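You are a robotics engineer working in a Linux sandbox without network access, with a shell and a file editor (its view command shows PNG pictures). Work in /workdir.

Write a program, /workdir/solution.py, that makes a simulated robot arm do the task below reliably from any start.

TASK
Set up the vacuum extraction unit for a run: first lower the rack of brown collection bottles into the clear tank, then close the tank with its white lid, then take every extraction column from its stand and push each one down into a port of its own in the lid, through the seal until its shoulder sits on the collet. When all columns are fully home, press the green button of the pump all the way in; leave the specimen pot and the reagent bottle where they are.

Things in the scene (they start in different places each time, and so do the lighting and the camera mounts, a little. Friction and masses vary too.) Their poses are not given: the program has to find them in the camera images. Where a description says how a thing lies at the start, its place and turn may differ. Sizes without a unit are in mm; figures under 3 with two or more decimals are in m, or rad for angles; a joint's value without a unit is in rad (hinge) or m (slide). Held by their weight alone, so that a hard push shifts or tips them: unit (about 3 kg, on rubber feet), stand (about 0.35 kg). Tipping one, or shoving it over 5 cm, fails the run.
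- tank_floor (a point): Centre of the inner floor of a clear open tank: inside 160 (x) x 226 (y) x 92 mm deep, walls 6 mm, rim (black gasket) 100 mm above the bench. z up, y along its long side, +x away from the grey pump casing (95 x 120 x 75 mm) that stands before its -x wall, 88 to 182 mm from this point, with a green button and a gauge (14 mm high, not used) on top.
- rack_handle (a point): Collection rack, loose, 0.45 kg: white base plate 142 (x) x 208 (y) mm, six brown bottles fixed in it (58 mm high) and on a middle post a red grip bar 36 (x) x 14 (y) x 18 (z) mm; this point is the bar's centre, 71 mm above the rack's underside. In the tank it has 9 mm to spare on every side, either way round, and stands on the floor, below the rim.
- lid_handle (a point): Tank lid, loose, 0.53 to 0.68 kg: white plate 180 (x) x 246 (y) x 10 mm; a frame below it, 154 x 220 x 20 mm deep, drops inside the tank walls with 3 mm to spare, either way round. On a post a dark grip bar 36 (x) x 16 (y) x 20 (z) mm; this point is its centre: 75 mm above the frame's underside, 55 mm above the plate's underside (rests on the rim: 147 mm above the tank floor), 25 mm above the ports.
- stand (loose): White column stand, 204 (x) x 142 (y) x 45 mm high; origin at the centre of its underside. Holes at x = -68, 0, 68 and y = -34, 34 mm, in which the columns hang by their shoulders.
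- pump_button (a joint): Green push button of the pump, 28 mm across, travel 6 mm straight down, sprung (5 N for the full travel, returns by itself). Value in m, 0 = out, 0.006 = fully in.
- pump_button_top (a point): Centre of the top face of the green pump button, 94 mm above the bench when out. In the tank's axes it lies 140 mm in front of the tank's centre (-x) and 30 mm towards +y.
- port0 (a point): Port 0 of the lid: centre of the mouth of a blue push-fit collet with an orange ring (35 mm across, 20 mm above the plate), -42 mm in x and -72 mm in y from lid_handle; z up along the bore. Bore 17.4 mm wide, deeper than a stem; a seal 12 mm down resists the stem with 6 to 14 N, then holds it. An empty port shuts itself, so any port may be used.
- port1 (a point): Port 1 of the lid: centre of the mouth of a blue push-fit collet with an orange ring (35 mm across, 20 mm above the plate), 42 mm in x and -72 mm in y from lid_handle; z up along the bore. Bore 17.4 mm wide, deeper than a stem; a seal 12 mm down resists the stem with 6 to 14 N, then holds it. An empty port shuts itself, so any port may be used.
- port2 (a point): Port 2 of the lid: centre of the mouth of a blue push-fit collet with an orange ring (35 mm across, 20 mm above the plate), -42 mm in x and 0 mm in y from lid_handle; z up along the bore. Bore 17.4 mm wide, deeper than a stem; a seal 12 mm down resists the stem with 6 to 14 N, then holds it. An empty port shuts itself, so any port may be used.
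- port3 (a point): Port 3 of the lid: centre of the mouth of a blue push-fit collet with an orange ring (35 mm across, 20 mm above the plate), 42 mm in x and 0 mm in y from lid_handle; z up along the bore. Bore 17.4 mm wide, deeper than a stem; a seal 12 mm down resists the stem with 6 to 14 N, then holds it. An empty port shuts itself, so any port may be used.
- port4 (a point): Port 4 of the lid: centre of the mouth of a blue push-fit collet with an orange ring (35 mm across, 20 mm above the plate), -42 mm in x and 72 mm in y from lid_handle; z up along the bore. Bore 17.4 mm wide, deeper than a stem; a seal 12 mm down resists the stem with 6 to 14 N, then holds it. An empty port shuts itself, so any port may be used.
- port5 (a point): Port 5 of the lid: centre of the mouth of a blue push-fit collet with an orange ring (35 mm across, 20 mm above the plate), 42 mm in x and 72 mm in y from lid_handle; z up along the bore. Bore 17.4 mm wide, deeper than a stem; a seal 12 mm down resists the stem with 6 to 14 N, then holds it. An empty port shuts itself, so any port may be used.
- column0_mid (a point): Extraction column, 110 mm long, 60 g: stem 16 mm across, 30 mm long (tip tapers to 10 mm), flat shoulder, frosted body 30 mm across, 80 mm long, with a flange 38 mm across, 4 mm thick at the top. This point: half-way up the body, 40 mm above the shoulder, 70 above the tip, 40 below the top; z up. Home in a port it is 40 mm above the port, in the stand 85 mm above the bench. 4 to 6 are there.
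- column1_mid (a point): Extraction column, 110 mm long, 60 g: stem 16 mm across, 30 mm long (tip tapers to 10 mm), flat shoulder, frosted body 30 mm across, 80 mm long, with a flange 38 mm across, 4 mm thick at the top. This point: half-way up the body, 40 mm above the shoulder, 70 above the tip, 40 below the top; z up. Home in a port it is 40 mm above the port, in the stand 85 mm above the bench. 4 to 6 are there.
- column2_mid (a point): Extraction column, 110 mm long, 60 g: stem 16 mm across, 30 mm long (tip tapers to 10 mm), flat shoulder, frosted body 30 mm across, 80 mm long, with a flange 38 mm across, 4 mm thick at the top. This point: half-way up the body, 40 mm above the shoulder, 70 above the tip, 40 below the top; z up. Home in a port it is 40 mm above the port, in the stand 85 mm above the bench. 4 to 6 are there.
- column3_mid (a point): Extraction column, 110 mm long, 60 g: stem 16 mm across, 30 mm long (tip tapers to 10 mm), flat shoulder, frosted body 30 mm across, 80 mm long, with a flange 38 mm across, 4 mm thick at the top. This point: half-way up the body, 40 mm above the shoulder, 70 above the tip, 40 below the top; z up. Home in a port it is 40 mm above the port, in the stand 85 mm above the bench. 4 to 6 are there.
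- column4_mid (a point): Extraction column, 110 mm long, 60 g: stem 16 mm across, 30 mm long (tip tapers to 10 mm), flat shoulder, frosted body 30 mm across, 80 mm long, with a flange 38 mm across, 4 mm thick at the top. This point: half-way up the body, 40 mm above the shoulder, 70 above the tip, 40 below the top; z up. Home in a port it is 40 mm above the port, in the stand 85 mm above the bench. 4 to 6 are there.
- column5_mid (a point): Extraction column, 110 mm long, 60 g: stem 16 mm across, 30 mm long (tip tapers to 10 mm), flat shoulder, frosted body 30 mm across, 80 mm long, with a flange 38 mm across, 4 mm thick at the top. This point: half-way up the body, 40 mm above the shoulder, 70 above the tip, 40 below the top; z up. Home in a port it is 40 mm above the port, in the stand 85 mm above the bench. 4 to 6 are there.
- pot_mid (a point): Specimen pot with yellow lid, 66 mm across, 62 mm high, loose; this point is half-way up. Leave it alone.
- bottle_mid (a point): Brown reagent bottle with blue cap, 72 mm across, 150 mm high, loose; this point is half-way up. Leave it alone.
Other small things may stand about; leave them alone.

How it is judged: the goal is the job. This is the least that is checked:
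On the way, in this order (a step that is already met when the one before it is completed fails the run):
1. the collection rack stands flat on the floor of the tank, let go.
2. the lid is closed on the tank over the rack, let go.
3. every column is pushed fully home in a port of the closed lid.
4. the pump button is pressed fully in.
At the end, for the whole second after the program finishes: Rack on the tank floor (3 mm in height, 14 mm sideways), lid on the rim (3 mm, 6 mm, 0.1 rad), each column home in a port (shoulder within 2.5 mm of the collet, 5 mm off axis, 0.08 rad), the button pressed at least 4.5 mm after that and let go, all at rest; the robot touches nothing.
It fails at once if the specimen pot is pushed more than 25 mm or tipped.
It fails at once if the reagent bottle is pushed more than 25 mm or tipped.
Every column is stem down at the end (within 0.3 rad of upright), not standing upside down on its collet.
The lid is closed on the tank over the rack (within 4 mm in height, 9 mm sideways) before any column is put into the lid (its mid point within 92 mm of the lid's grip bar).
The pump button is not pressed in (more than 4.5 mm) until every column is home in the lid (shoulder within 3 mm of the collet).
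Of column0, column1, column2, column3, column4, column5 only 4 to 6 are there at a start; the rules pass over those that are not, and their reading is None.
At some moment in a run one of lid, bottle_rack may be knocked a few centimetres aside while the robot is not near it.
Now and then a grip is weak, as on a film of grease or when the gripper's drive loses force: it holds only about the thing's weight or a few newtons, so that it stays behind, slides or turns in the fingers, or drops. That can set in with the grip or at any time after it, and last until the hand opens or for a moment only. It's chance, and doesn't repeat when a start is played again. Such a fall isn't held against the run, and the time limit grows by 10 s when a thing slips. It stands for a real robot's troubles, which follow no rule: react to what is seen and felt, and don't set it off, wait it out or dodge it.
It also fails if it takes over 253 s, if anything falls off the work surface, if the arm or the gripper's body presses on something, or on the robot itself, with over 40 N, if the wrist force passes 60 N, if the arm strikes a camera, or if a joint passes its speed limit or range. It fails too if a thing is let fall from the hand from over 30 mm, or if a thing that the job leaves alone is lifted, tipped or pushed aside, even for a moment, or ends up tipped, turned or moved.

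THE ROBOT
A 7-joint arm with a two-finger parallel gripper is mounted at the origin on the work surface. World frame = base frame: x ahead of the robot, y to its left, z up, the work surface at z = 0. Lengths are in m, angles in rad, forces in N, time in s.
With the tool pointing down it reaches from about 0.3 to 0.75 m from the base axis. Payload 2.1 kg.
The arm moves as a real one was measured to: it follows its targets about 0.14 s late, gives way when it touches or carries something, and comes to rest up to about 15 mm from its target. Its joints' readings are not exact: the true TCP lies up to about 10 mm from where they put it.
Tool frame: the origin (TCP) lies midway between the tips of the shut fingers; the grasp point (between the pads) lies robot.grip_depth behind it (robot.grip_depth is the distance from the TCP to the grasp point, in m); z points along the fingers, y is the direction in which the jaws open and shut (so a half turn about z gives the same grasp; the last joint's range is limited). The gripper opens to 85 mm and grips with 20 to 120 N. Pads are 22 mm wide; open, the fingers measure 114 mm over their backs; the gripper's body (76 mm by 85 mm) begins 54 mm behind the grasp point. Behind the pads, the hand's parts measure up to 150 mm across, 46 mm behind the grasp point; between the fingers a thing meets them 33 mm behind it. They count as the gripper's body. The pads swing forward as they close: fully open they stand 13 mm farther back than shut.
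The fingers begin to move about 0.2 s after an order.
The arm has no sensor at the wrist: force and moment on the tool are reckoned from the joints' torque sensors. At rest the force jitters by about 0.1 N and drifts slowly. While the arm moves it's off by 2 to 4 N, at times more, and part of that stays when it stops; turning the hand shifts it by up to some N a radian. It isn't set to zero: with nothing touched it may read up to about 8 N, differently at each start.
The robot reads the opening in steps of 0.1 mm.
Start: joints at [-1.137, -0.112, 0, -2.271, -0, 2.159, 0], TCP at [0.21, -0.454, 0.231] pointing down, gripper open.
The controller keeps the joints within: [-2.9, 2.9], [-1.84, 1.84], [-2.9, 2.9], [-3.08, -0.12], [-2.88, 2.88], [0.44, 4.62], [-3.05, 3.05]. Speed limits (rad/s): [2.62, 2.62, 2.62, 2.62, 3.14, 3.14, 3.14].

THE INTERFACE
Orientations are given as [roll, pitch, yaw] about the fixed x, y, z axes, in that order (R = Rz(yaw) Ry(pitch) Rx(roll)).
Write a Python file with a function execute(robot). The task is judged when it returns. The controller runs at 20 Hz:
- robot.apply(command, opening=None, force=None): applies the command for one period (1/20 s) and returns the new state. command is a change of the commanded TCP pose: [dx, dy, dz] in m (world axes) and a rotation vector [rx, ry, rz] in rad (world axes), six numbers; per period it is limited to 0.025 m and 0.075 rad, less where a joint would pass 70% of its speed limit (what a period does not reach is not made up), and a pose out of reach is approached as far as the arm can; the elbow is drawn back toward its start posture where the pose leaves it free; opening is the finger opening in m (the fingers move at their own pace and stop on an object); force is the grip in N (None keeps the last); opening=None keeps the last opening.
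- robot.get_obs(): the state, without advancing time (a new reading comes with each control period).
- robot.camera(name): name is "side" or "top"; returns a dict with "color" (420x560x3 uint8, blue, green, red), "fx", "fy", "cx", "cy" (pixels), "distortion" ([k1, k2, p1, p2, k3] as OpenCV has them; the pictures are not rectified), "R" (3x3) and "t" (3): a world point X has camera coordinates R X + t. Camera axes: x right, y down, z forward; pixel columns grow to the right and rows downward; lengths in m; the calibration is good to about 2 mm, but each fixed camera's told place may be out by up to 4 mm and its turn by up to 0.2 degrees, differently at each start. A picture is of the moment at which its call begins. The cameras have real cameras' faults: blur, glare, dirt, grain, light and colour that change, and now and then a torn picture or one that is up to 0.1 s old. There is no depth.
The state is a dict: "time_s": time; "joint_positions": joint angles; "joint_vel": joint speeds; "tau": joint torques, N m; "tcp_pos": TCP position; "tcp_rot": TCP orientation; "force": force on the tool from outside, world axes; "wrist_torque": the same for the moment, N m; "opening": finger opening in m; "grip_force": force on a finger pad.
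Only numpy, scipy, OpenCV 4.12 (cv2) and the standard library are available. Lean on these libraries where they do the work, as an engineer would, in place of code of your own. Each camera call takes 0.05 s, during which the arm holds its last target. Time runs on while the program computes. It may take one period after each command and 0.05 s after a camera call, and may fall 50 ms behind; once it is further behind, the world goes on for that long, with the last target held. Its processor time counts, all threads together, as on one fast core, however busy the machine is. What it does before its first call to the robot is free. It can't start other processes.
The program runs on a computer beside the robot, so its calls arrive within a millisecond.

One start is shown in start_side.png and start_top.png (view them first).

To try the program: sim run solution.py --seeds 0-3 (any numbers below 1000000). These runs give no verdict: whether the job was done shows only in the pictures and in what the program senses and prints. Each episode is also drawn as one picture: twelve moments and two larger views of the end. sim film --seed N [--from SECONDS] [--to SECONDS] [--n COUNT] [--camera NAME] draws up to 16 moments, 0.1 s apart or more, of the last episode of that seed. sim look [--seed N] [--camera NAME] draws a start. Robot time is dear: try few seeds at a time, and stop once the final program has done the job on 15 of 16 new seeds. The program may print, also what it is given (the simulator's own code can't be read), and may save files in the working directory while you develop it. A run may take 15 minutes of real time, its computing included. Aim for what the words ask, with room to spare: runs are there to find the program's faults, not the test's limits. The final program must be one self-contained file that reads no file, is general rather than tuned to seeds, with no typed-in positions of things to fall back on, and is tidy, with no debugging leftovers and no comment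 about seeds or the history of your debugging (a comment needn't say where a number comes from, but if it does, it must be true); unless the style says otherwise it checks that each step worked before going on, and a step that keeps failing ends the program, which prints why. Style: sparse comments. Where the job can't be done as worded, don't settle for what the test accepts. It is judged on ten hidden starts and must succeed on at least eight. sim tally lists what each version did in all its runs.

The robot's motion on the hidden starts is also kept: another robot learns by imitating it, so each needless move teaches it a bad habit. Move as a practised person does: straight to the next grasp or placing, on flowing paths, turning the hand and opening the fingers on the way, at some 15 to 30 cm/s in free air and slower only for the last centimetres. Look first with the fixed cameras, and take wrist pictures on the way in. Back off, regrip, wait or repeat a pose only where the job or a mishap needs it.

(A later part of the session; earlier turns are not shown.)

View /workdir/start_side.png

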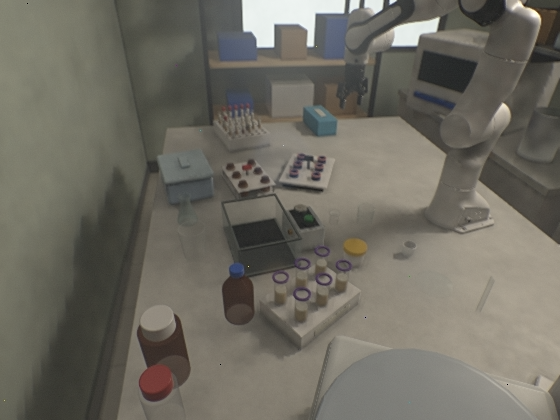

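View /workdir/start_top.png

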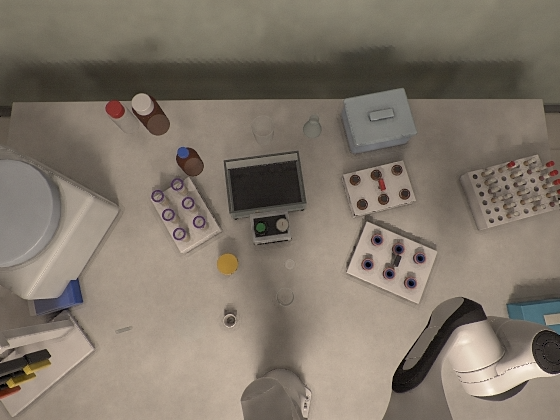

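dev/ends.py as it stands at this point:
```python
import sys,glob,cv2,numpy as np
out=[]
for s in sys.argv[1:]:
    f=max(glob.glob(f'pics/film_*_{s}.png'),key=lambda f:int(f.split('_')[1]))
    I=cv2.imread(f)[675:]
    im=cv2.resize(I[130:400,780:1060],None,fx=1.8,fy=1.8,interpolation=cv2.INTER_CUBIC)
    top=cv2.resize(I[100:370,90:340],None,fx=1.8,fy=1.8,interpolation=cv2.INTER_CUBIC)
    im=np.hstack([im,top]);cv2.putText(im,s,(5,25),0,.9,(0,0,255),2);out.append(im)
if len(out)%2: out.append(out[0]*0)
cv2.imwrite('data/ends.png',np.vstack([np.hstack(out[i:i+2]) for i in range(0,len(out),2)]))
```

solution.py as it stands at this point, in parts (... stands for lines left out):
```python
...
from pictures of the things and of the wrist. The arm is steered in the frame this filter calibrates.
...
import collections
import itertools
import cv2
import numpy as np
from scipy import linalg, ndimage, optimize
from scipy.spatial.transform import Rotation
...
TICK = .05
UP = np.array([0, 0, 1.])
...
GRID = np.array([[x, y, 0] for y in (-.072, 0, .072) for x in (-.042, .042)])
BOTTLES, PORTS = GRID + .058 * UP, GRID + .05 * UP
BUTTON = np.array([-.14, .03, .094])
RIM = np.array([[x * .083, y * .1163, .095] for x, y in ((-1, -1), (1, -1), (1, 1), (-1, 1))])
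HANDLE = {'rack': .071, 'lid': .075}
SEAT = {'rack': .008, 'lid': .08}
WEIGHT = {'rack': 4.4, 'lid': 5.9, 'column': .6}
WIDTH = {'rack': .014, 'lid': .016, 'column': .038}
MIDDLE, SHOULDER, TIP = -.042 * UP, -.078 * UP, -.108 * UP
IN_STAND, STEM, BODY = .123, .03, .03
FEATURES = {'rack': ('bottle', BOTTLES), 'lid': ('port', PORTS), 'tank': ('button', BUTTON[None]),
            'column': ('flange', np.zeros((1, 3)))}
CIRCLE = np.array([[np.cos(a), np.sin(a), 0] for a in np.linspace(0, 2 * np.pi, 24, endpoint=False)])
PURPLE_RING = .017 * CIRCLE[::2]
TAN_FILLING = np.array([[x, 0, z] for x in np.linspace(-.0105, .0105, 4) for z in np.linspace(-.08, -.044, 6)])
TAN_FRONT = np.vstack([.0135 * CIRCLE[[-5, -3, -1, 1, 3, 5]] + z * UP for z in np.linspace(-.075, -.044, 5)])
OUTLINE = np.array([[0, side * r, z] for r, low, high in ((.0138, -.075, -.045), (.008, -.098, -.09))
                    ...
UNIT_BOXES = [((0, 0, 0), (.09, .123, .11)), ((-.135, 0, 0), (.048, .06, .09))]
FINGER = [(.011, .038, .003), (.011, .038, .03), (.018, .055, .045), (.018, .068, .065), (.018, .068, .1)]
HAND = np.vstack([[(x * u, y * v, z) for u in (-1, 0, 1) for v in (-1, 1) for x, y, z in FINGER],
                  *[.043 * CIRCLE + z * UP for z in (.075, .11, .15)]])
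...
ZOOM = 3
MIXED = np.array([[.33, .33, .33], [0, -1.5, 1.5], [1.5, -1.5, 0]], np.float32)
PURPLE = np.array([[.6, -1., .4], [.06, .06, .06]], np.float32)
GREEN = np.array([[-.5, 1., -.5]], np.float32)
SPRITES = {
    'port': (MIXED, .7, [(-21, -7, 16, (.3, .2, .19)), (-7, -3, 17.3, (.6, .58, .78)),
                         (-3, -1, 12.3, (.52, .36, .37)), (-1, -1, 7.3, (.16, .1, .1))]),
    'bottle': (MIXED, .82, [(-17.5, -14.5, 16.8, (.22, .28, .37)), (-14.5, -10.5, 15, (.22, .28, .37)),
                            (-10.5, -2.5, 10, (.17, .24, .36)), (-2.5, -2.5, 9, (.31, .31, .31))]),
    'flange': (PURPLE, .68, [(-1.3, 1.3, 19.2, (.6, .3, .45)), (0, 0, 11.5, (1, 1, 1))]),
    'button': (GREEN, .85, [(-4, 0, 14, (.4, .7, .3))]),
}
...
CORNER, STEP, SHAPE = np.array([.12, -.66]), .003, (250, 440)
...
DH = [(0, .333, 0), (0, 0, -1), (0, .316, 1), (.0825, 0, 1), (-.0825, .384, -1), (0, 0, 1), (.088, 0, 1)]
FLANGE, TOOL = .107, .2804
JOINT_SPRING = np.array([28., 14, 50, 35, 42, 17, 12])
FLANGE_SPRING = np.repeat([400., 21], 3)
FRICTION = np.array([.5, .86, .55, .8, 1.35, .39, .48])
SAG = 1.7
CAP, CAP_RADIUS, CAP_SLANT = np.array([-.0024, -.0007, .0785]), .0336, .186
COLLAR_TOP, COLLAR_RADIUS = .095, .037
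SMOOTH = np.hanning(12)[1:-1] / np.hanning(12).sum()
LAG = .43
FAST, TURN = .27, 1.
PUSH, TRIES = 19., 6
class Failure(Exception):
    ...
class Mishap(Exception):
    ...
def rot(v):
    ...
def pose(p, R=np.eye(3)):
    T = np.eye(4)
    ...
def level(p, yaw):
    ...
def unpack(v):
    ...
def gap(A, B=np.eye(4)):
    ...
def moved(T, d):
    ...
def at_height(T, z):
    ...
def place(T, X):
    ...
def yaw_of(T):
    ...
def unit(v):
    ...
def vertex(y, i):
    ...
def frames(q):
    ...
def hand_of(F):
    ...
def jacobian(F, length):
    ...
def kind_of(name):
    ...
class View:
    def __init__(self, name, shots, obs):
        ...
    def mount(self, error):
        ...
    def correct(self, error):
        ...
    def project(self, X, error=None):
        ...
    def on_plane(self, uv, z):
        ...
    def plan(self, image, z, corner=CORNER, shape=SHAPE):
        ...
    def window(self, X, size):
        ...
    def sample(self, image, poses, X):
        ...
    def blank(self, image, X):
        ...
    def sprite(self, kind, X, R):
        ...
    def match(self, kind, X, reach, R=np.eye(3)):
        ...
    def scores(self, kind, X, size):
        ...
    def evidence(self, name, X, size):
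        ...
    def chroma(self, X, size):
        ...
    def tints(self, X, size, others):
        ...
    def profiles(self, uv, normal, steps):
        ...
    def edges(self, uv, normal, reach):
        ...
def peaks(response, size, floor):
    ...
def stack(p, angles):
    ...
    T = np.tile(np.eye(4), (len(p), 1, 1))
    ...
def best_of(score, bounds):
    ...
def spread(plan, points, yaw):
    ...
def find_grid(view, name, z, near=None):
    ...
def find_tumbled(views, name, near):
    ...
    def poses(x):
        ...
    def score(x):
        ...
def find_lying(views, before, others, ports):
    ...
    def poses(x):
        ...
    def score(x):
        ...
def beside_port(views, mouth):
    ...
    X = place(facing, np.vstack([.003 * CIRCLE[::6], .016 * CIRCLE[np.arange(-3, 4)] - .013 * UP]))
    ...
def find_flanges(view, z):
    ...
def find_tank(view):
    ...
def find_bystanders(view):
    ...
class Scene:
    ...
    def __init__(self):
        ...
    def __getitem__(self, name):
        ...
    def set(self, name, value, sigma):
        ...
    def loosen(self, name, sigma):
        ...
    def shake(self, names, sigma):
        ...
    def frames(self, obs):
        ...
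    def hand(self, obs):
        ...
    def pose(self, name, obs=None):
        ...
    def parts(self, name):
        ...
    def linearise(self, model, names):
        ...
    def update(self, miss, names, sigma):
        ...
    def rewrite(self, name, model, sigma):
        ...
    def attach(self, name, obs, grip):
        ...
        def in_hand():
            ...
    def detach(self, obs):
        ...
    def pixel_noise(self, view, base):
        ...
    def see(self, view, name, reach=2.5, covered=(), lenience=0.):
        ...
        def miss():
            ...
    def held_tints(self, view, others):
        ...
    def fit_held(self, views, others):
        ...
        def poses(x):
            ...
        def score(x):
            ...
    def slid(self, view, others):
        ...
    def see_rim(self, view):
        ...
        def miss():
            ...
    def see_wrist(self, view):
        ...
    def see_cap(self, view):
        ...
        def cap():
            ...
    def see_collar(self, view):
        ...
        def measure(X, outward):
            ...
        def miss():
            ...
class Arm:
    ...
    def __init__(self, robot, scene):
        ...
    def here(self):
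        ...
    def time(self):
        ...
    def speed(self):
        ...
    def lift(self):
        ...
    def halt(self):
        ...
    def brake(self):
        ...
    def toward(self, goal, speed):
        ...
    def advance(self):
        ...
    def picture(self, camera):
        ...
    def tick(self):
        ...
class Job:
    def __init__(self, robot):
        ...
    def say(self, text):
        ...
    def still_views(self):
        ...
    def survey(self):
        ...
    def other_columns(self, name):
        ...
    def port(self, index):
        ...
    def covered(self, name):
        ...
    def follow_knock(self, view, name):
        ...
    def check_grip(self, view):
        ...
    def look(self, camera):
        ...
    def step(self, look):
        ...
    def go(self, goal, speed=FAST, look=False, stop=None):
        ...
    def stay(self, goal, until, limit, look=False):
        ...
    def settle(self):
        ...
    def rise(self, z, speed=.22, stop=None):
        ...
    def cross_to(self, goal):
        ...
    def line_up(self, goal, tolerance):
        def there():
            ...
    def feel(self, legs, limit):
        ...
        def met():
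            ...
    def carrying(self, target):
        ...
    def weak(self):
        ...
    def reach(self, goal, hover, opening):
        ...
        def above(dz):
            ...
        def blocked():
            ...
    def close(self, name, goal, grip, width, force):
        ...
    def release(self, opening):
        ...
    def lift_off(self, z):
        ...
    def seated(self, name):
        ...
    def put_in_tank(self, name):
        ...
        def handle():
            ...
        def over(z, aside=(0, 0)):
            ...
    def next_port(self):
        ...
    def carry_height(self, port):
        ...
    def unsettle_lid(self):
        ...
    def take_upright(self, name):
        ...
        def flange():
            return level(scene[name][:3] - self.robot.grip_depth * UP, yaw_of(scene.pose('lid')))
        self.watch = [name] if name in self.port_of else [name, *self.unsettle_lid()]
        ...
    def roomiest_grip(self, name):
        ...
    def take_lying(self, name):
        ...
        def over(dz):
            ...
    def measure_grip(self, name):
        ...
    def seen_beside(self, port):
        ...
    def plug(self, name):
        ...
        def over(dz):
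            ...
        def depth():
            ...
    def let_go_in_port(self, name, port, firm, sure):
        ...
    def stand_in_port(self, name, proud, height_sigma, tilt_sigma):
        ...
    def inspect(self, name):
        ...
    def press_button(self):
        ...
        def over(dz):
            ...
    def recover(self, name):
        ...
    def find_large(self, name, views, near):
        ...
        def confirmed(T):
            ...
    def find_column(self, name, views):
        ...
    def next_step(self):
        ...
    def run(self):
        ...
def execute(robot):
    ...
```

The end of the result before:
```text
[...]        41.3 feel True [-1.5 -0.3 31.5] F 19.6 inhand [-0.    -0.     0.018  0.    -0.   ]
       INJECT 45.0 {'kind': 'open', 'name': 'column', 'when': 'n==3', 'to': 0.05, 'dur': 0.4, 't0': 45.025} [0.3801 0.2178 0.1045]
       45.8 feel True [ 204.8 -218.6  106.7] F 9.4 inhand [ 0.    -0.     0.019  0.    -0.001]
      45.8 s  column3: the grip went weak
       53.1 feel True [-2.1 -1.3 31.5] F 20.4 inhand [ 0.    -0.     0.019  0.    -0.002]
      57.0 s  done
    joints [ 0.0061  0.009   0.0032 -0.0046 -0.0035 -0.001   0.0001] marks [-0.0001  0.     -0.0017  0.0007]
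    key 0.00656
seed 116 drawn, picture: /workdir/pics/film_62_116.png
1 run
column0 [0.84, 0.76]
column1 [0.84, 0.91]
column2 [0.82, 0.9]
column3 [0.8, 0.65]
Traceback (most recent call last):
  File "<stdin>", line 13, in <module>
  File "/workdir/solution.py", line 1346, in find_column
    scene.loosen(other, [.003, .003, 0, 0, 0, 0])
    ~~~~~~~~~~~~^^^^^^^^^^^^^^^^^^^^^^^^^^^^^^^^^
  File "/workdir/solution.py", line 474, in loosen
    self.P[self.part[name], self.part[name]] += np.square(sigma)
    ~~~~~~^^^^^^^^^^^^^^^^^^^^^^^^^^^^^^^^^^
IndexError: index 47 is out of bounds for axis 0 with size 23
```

```bash
cd /workdir && python3 - <<'E'
s=open('solution.py').read()
a="            return level(scene[name][:3] - self.robot.grip_depth * UP, yaw_of(scene.pose('lid')))\n"
assert s.count(a)==1
s=s.replace(a,"            return level(scene[name][:3] - (self.robot.grip_depth - .002) * UP, yaw_of(scene.pose('lid')))\n")
open('solution.py','w').write(s)
E
python3 - <<'E'
import pickle,sys
sys.path.insert(0,'/workdir')
from solution import *
D=pickle.load(open('/workdir/data/run_0.00656.pkl','rb'));P=D['pics']
S=Scene();S.x,S.part=P[7][3].copy(),P[7][4];S.P=np.eye(len(S.x))*1e-7;V=[]
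for k in (0,1):
    v=View(P[k][0],[dict(p[2],color=cv2.imdecode(p[2]['color'],1)) for p in P[k:6:2]],P[k][1]);v.correct(S[v.name]);V.append(v)
C=[c for c in S.part if kind_of(c)=='column']
class R:
    def get_obs(s): return P[0][1]
J=Job(R());J.scene=S;J.columns=C;J.first_views=V;J.holes=np.array([S[c][:3] for c in C])
for c in C: was=S[c][:3];print(c,(J.find_column(c,V)-was).round(4))
E
awk 'length>120{print FNR": "length}' solution.py
sim run solution.py --seeds 120-123 2>&1 | grep -v drawn; python3 dev/ends.py 120 121 122 123; sim tally | tail -1
```

View /workdir/data/ends.png

```text
column0 [-0.0001  0.0001 -0.    ]
column1 [-0.0003  0.0001  0.    ]
column2 [-0.0002  0.0002  0.    ]
column3 [-0.  0.  0.]
seed 120: ran (55.96 s, 0.26 s of it while the program computed)
  peaks (forces smoothed over 0.04 s; joint_speed as a share of its limit): {'wrist_N': 23.14, 'joint_speed': 0.46}
  printed:
      54.7 s  done
seed 121: ran (83.96 s, 0.61 s of it while the program computed)
  peaks (forces smoothed over 0.04 s; joint_speed as a share of its limit): {'wrist_N': 21.03, 'joint_speed': 0.34}
  printed:
      13.9 s  lid: lost from the fingers
      62.3 s  column3: the grip went weak
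      82.7 s  done
seed 122: ran (69.61 s, 0.31 s of it while the program computed)
  peaks (forces smoothed over 0.04 s; joint_speed as a share of its limit): {'wrist_N': 21.75, 'joint_speed': 0.44}
  printed:
      68.3 s  done
seed 123: ran (55.68 s, 0.28 s of it while the program computed)
  peaks (forces smoothed over 0.04 s; joint_speed as a share of its limit): {'wrist_N': 20.8, 'joint_speed': 0.32}
  printed:
      54.4 s  done
4 run
version 26, solution.py as it stands: 4 runs, on seeds 120-123; peak wrist force 23 N, highest fall 7 mm, largest shift of a thing to be left alone 0 mm
```

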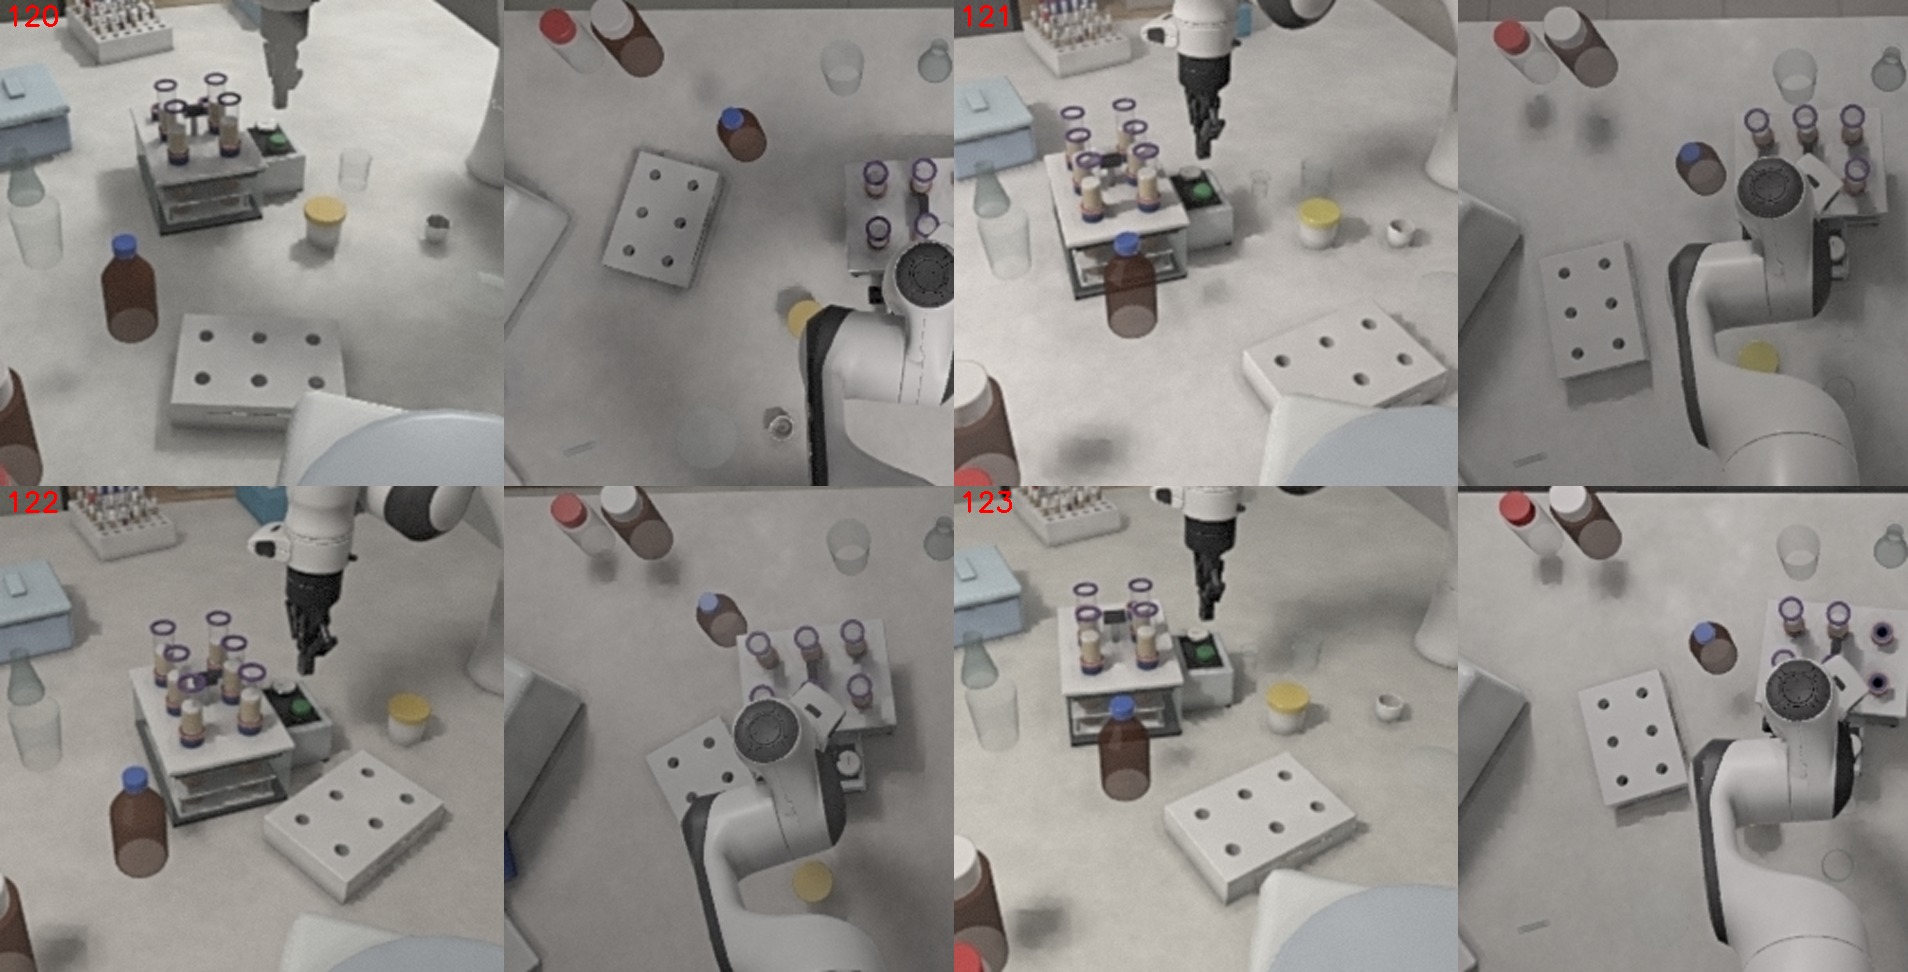

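```bash
cd /workdir && sim run solution.py --seeds 124-127 2>&1 | grep -v drawn; python3 dev/ends.py 124 125 126 127; sim tally | tail -1
```

View /workdir/data/ends.png

```text
seed 124: ran (62.02 s, 0.27 s of it while the program computed)
  peaks (forces smoothed over 0.04 s; joint_speed as a share of its limit): {'wrist_N': 22.15, 'joint_speed': 0.3}
  printed:
      60.7 s  done
seed 125: ran (53.82 s, 0.22 s of it while the program computed)
  peaks (forces smoothed over 0.04 s; joint_speed as a share of its limit): {'wrist_N': 20.37, 'joint_speed': 0.38}
  printed:
      52.5 s  done
seed 126: ran (71.63 s, 0.28 s of it while the program computed)
  peaks (forces smoothed over 0.04 s; joint_speed as a share of its limit): {'wrist_N': 21.26, 'joint_speed': 0.33}
  printed:
      28.9 s  column4: the grip went weak
      70.3 s  done
seed 127: ran (70.35 s, 0.2 s of it while the program computed)
  peaks (forces smoothed over 0.04 s; joint_speed as a share of its limit): {'wrist_N': 21.53, 'joint_speed': 0.3}
  printed:
      69.0 s  done
4 run
version 26, solution.py as it stands: 8 runs, on seeds 120-127; peak wrist force 23 N, highest fall 7 mm, largest shift of a thing to be left alone 0 mm
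```

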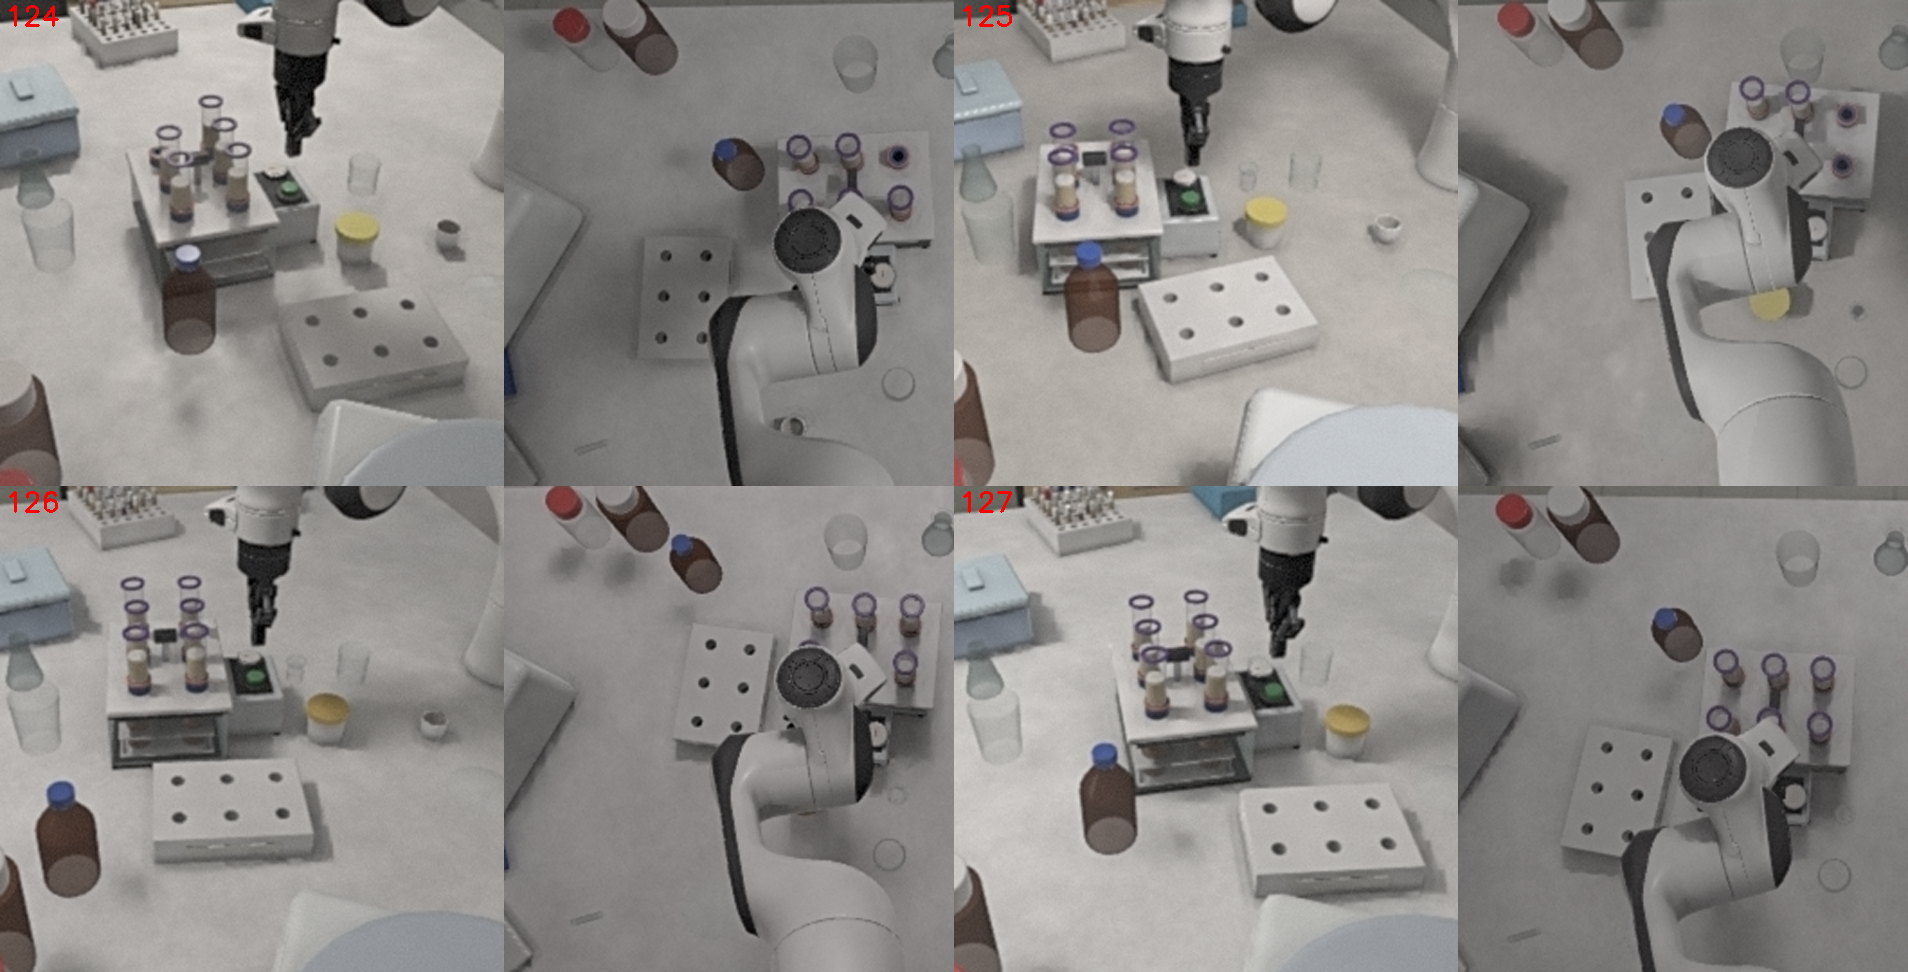

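```bash
cd /workdir && sim run solution.py --seeds 128-131 2>&1 | grep -v drawn; python3 dev/ends.py 128 129 130 131; sim tally | tail -1
```

View /workdir/data/ends.png

```text
seed 128: ran (69.21 s, 0.41 s of it while the program computed)
  peaks (forces smoothed over 0.04 s; joint_speed as a share of its limit): {'wrist_N': 22.15, 'joint_speed': 0.32}
  printed:
      15.3 s  lid has slipped in the fingers
      54.9 s  column0 has missed the port
      58.5 s  its tip has shifted in the hand by [ -2. -16.  -6.] mm
      67.9 s  done
seed 129: ran (73.1 s, 0.7 s of it while the program computed)
  peaks (forces smoothed over 0.04 s; joint_speed as a share of its limit): {'wrist_N': 23.68, 'joint_speed': 0.44}
  printed:
      43.0 s  column1 has missed the port
      46.6 s  its tip has shifted in the hand by [ 1. -4. -4.] mm
      71.8 s  done
seed 130: ran (74.82 s, 0.27 s of it while the program computed)
  peaks (forces smoothed over 0.04 s; joint_speed as a share of its limit): {'wrist_N': 20.77, 'joint_speed': 0.43}
  printed:
      62.3 s  column5: the grip went weak
      73.5 s  done
seed 131: ran (71.17 s, 0.67 s of it while the program computed)
  peaks (forces smoothed over 0.04 s; joint_speed as a share of its limit): {'wrist_N': 21.76, 'joint_speed': 0.35}
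  printed:
      69.9 s  done
4 run
version 26, solution.py as it stands: 12 runs, on seeds 120-131; peak wrist force 24 N, highest fall 7 mm, largest shift of a thing to be left alone 0 mm
```

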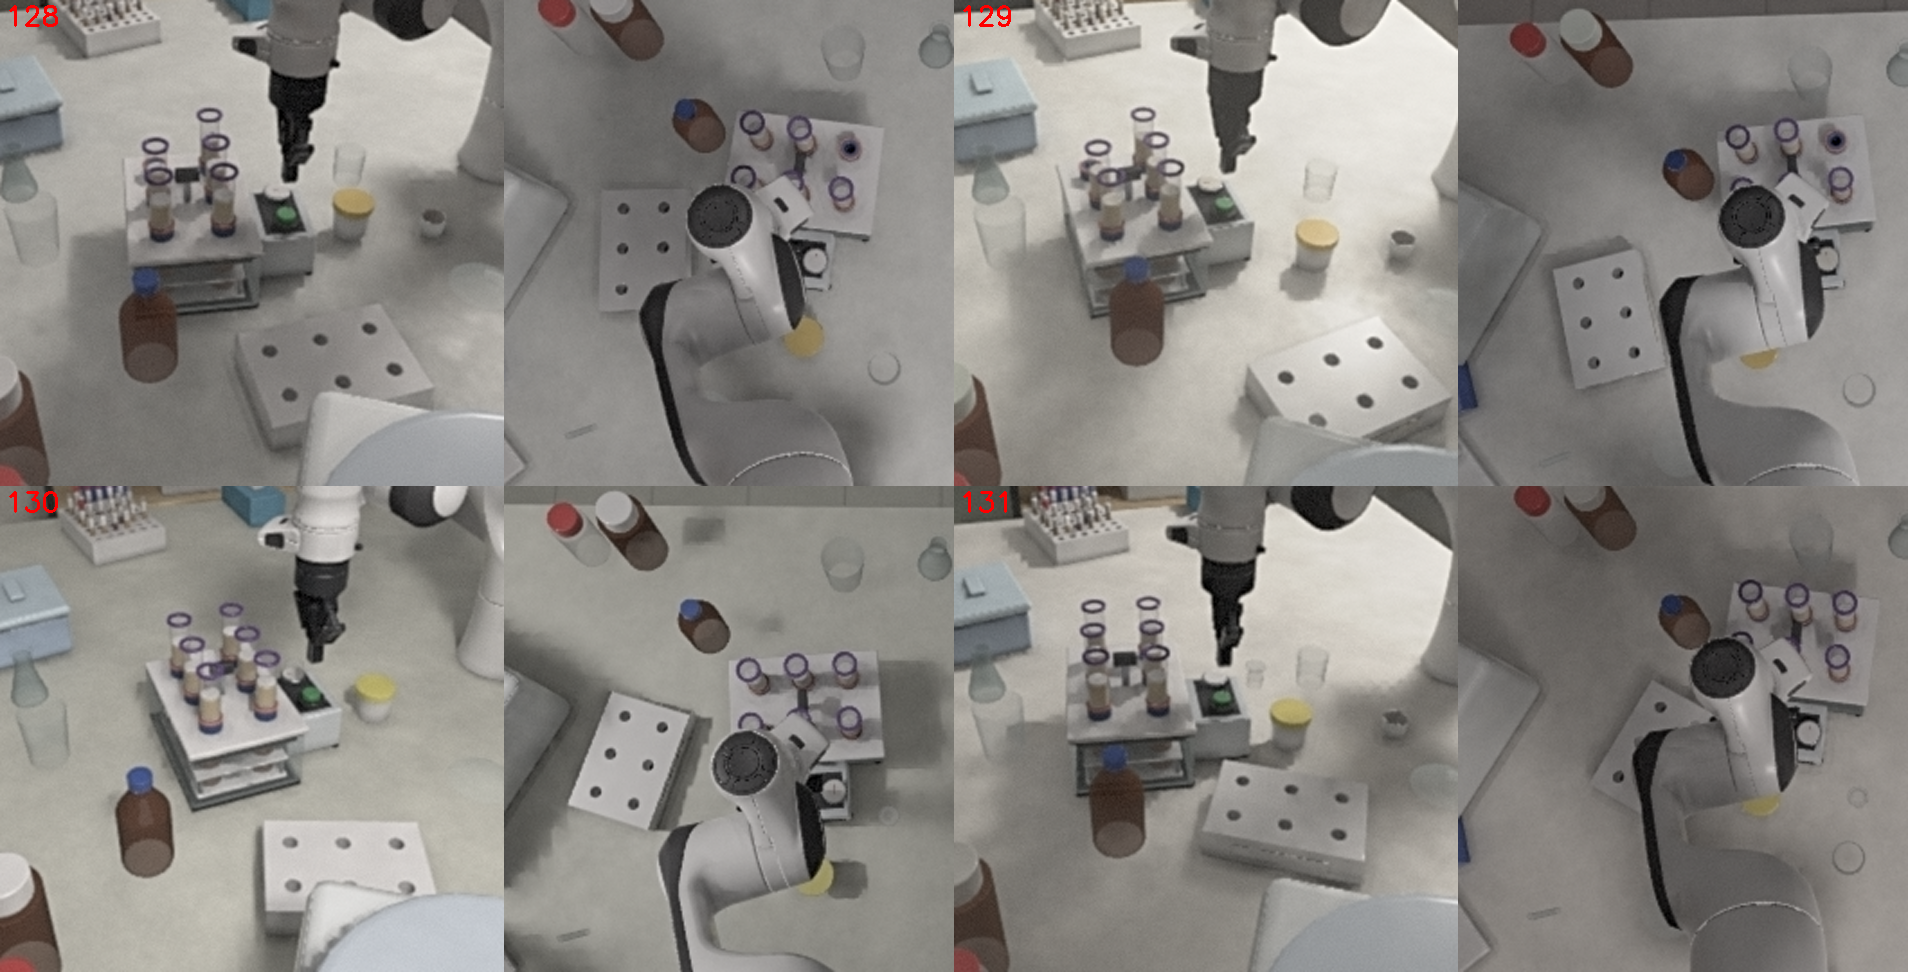

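```bash
cd /workdir && sim run solution.py --seeds 132-135 2>&1 | grep -v drawn; python3 dev/ends.py 132 133 134 135; sim tally | tail -1; grep -nE "seed|DEBUG|open\(|print" solution.py; grep -n "#" solution.py
```

View /workdir/data/ends.png

```text
seed 132: ran (76.89 s, 0.34 s of it while the program computed)
  peaks (forces smoothed over 0.04 s; joint_speed as a share of its limit): {'wrist_N': 21.17, 'joint_speed': 0.34}
  printed:
      20.6 s  column1: lost from the fingers
      48.6 s  column0: the grip went weak
      75.6 s  done
seed 133: ran (59.71 s, 0.21 s of it while the program computed)
  peaks (forces smoothed over 0.04 s; joint_speed as a share of its limit): {'wrist_N': 21.43, 'joint_speed': 0.35}
  printed:
      58.4 s  done
seed 134: ran (74.24 s, 0.54 s of it while the program computed)
  peaks (forces smoothed over 0.04 s; joint_speed as a share of its limit): {'wrist_N': 22.37, 'joint_speed': 0.3}
  printed:
       8.7 s  the lid has moved
      20.7 s  column5: lost from the fingers
      72.9 s  done
seed 135: ran (66.43 s, 0.33 s of it while the program computed)
  peaks (forces smoothed over 0.04 s; joint_speed as a share of its limit): {'wrist_N': 23.29, 'joint_speed': 0.32}
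  printed:
      25.1 s  column3 has missed the port
      28.9 s  its tip has shifted in the hand by [ -6. -30.  -2.] mm
      65.1 s  done
4 run
version 26, solution.py as it stands: 16 runs, on seeds 120-135; peak wrist force 24 N, highest fall 7 mm, largest shift of a thing to be left alone 0 mm
309:    found = optimize.differential_evolution(lambda x: -score(x.T), bounds, popsize=30, maxiter=60, tol=1e-3, seed=0,
796:        print(f'{self.arm.time:6.1f} s  {text}')
19:# Origins: rack and lid at the centre of the underside, tank on the bench, column at the centre of its flange.
39:# For clearances: the unit as boxes (centre, half size) in the tank's frame, and points on the half-open hand.
45:# Sprites: colour mix, least match score, and stacked cylinders (bottom, top, radius in mm, BGR).
59:# The part of the bench that is searched: corner, cell size, cells.
62:# Arm: modified DH rows (a, d, twist in quarter turns), and its springs and friction as fitted to logged motion.
528:        # The jaws centre the thing and square it; along the pads its grip point stays where it was.
798:    # Looking
884:    # Moving
957:    # Gripping
1014:    # The steps
1200:            # Short of home, the column has either slid down in the fingers or come down beside the collet.
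1201:            # It is withdrawn only in the second case: a stem in the seal would lift the lid.
1278:    # Finding a thing again
```

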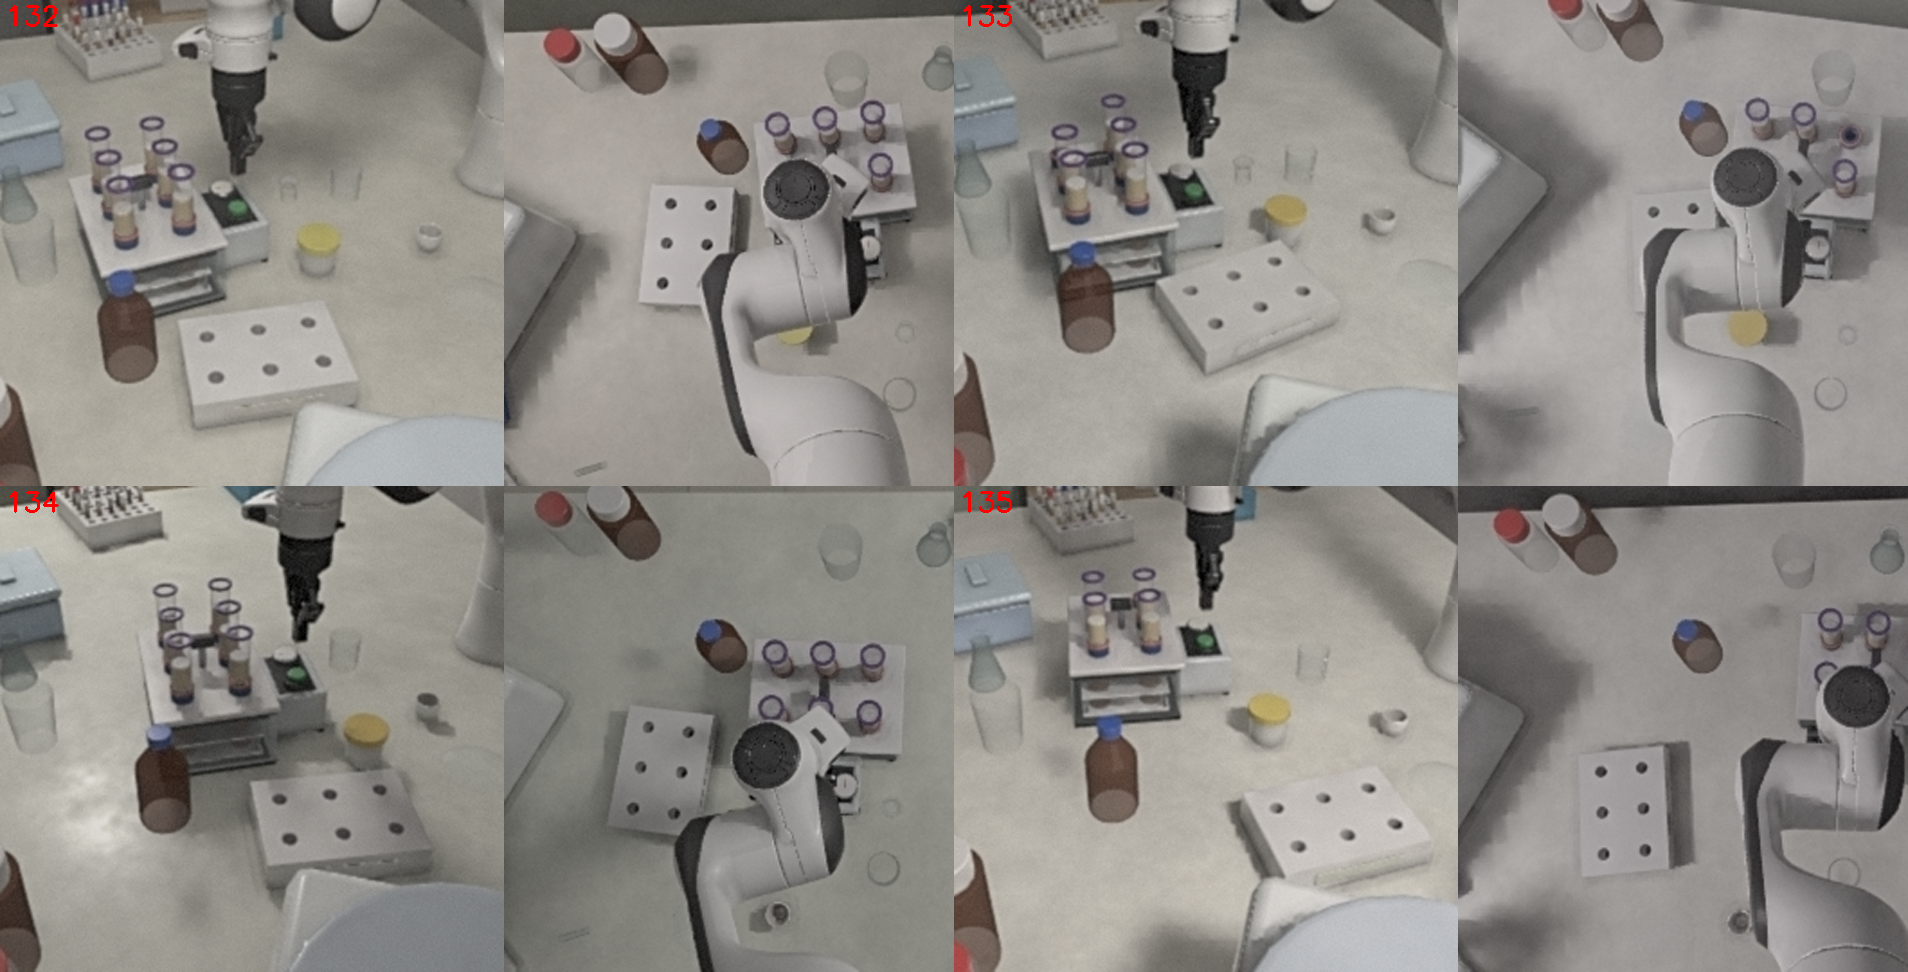

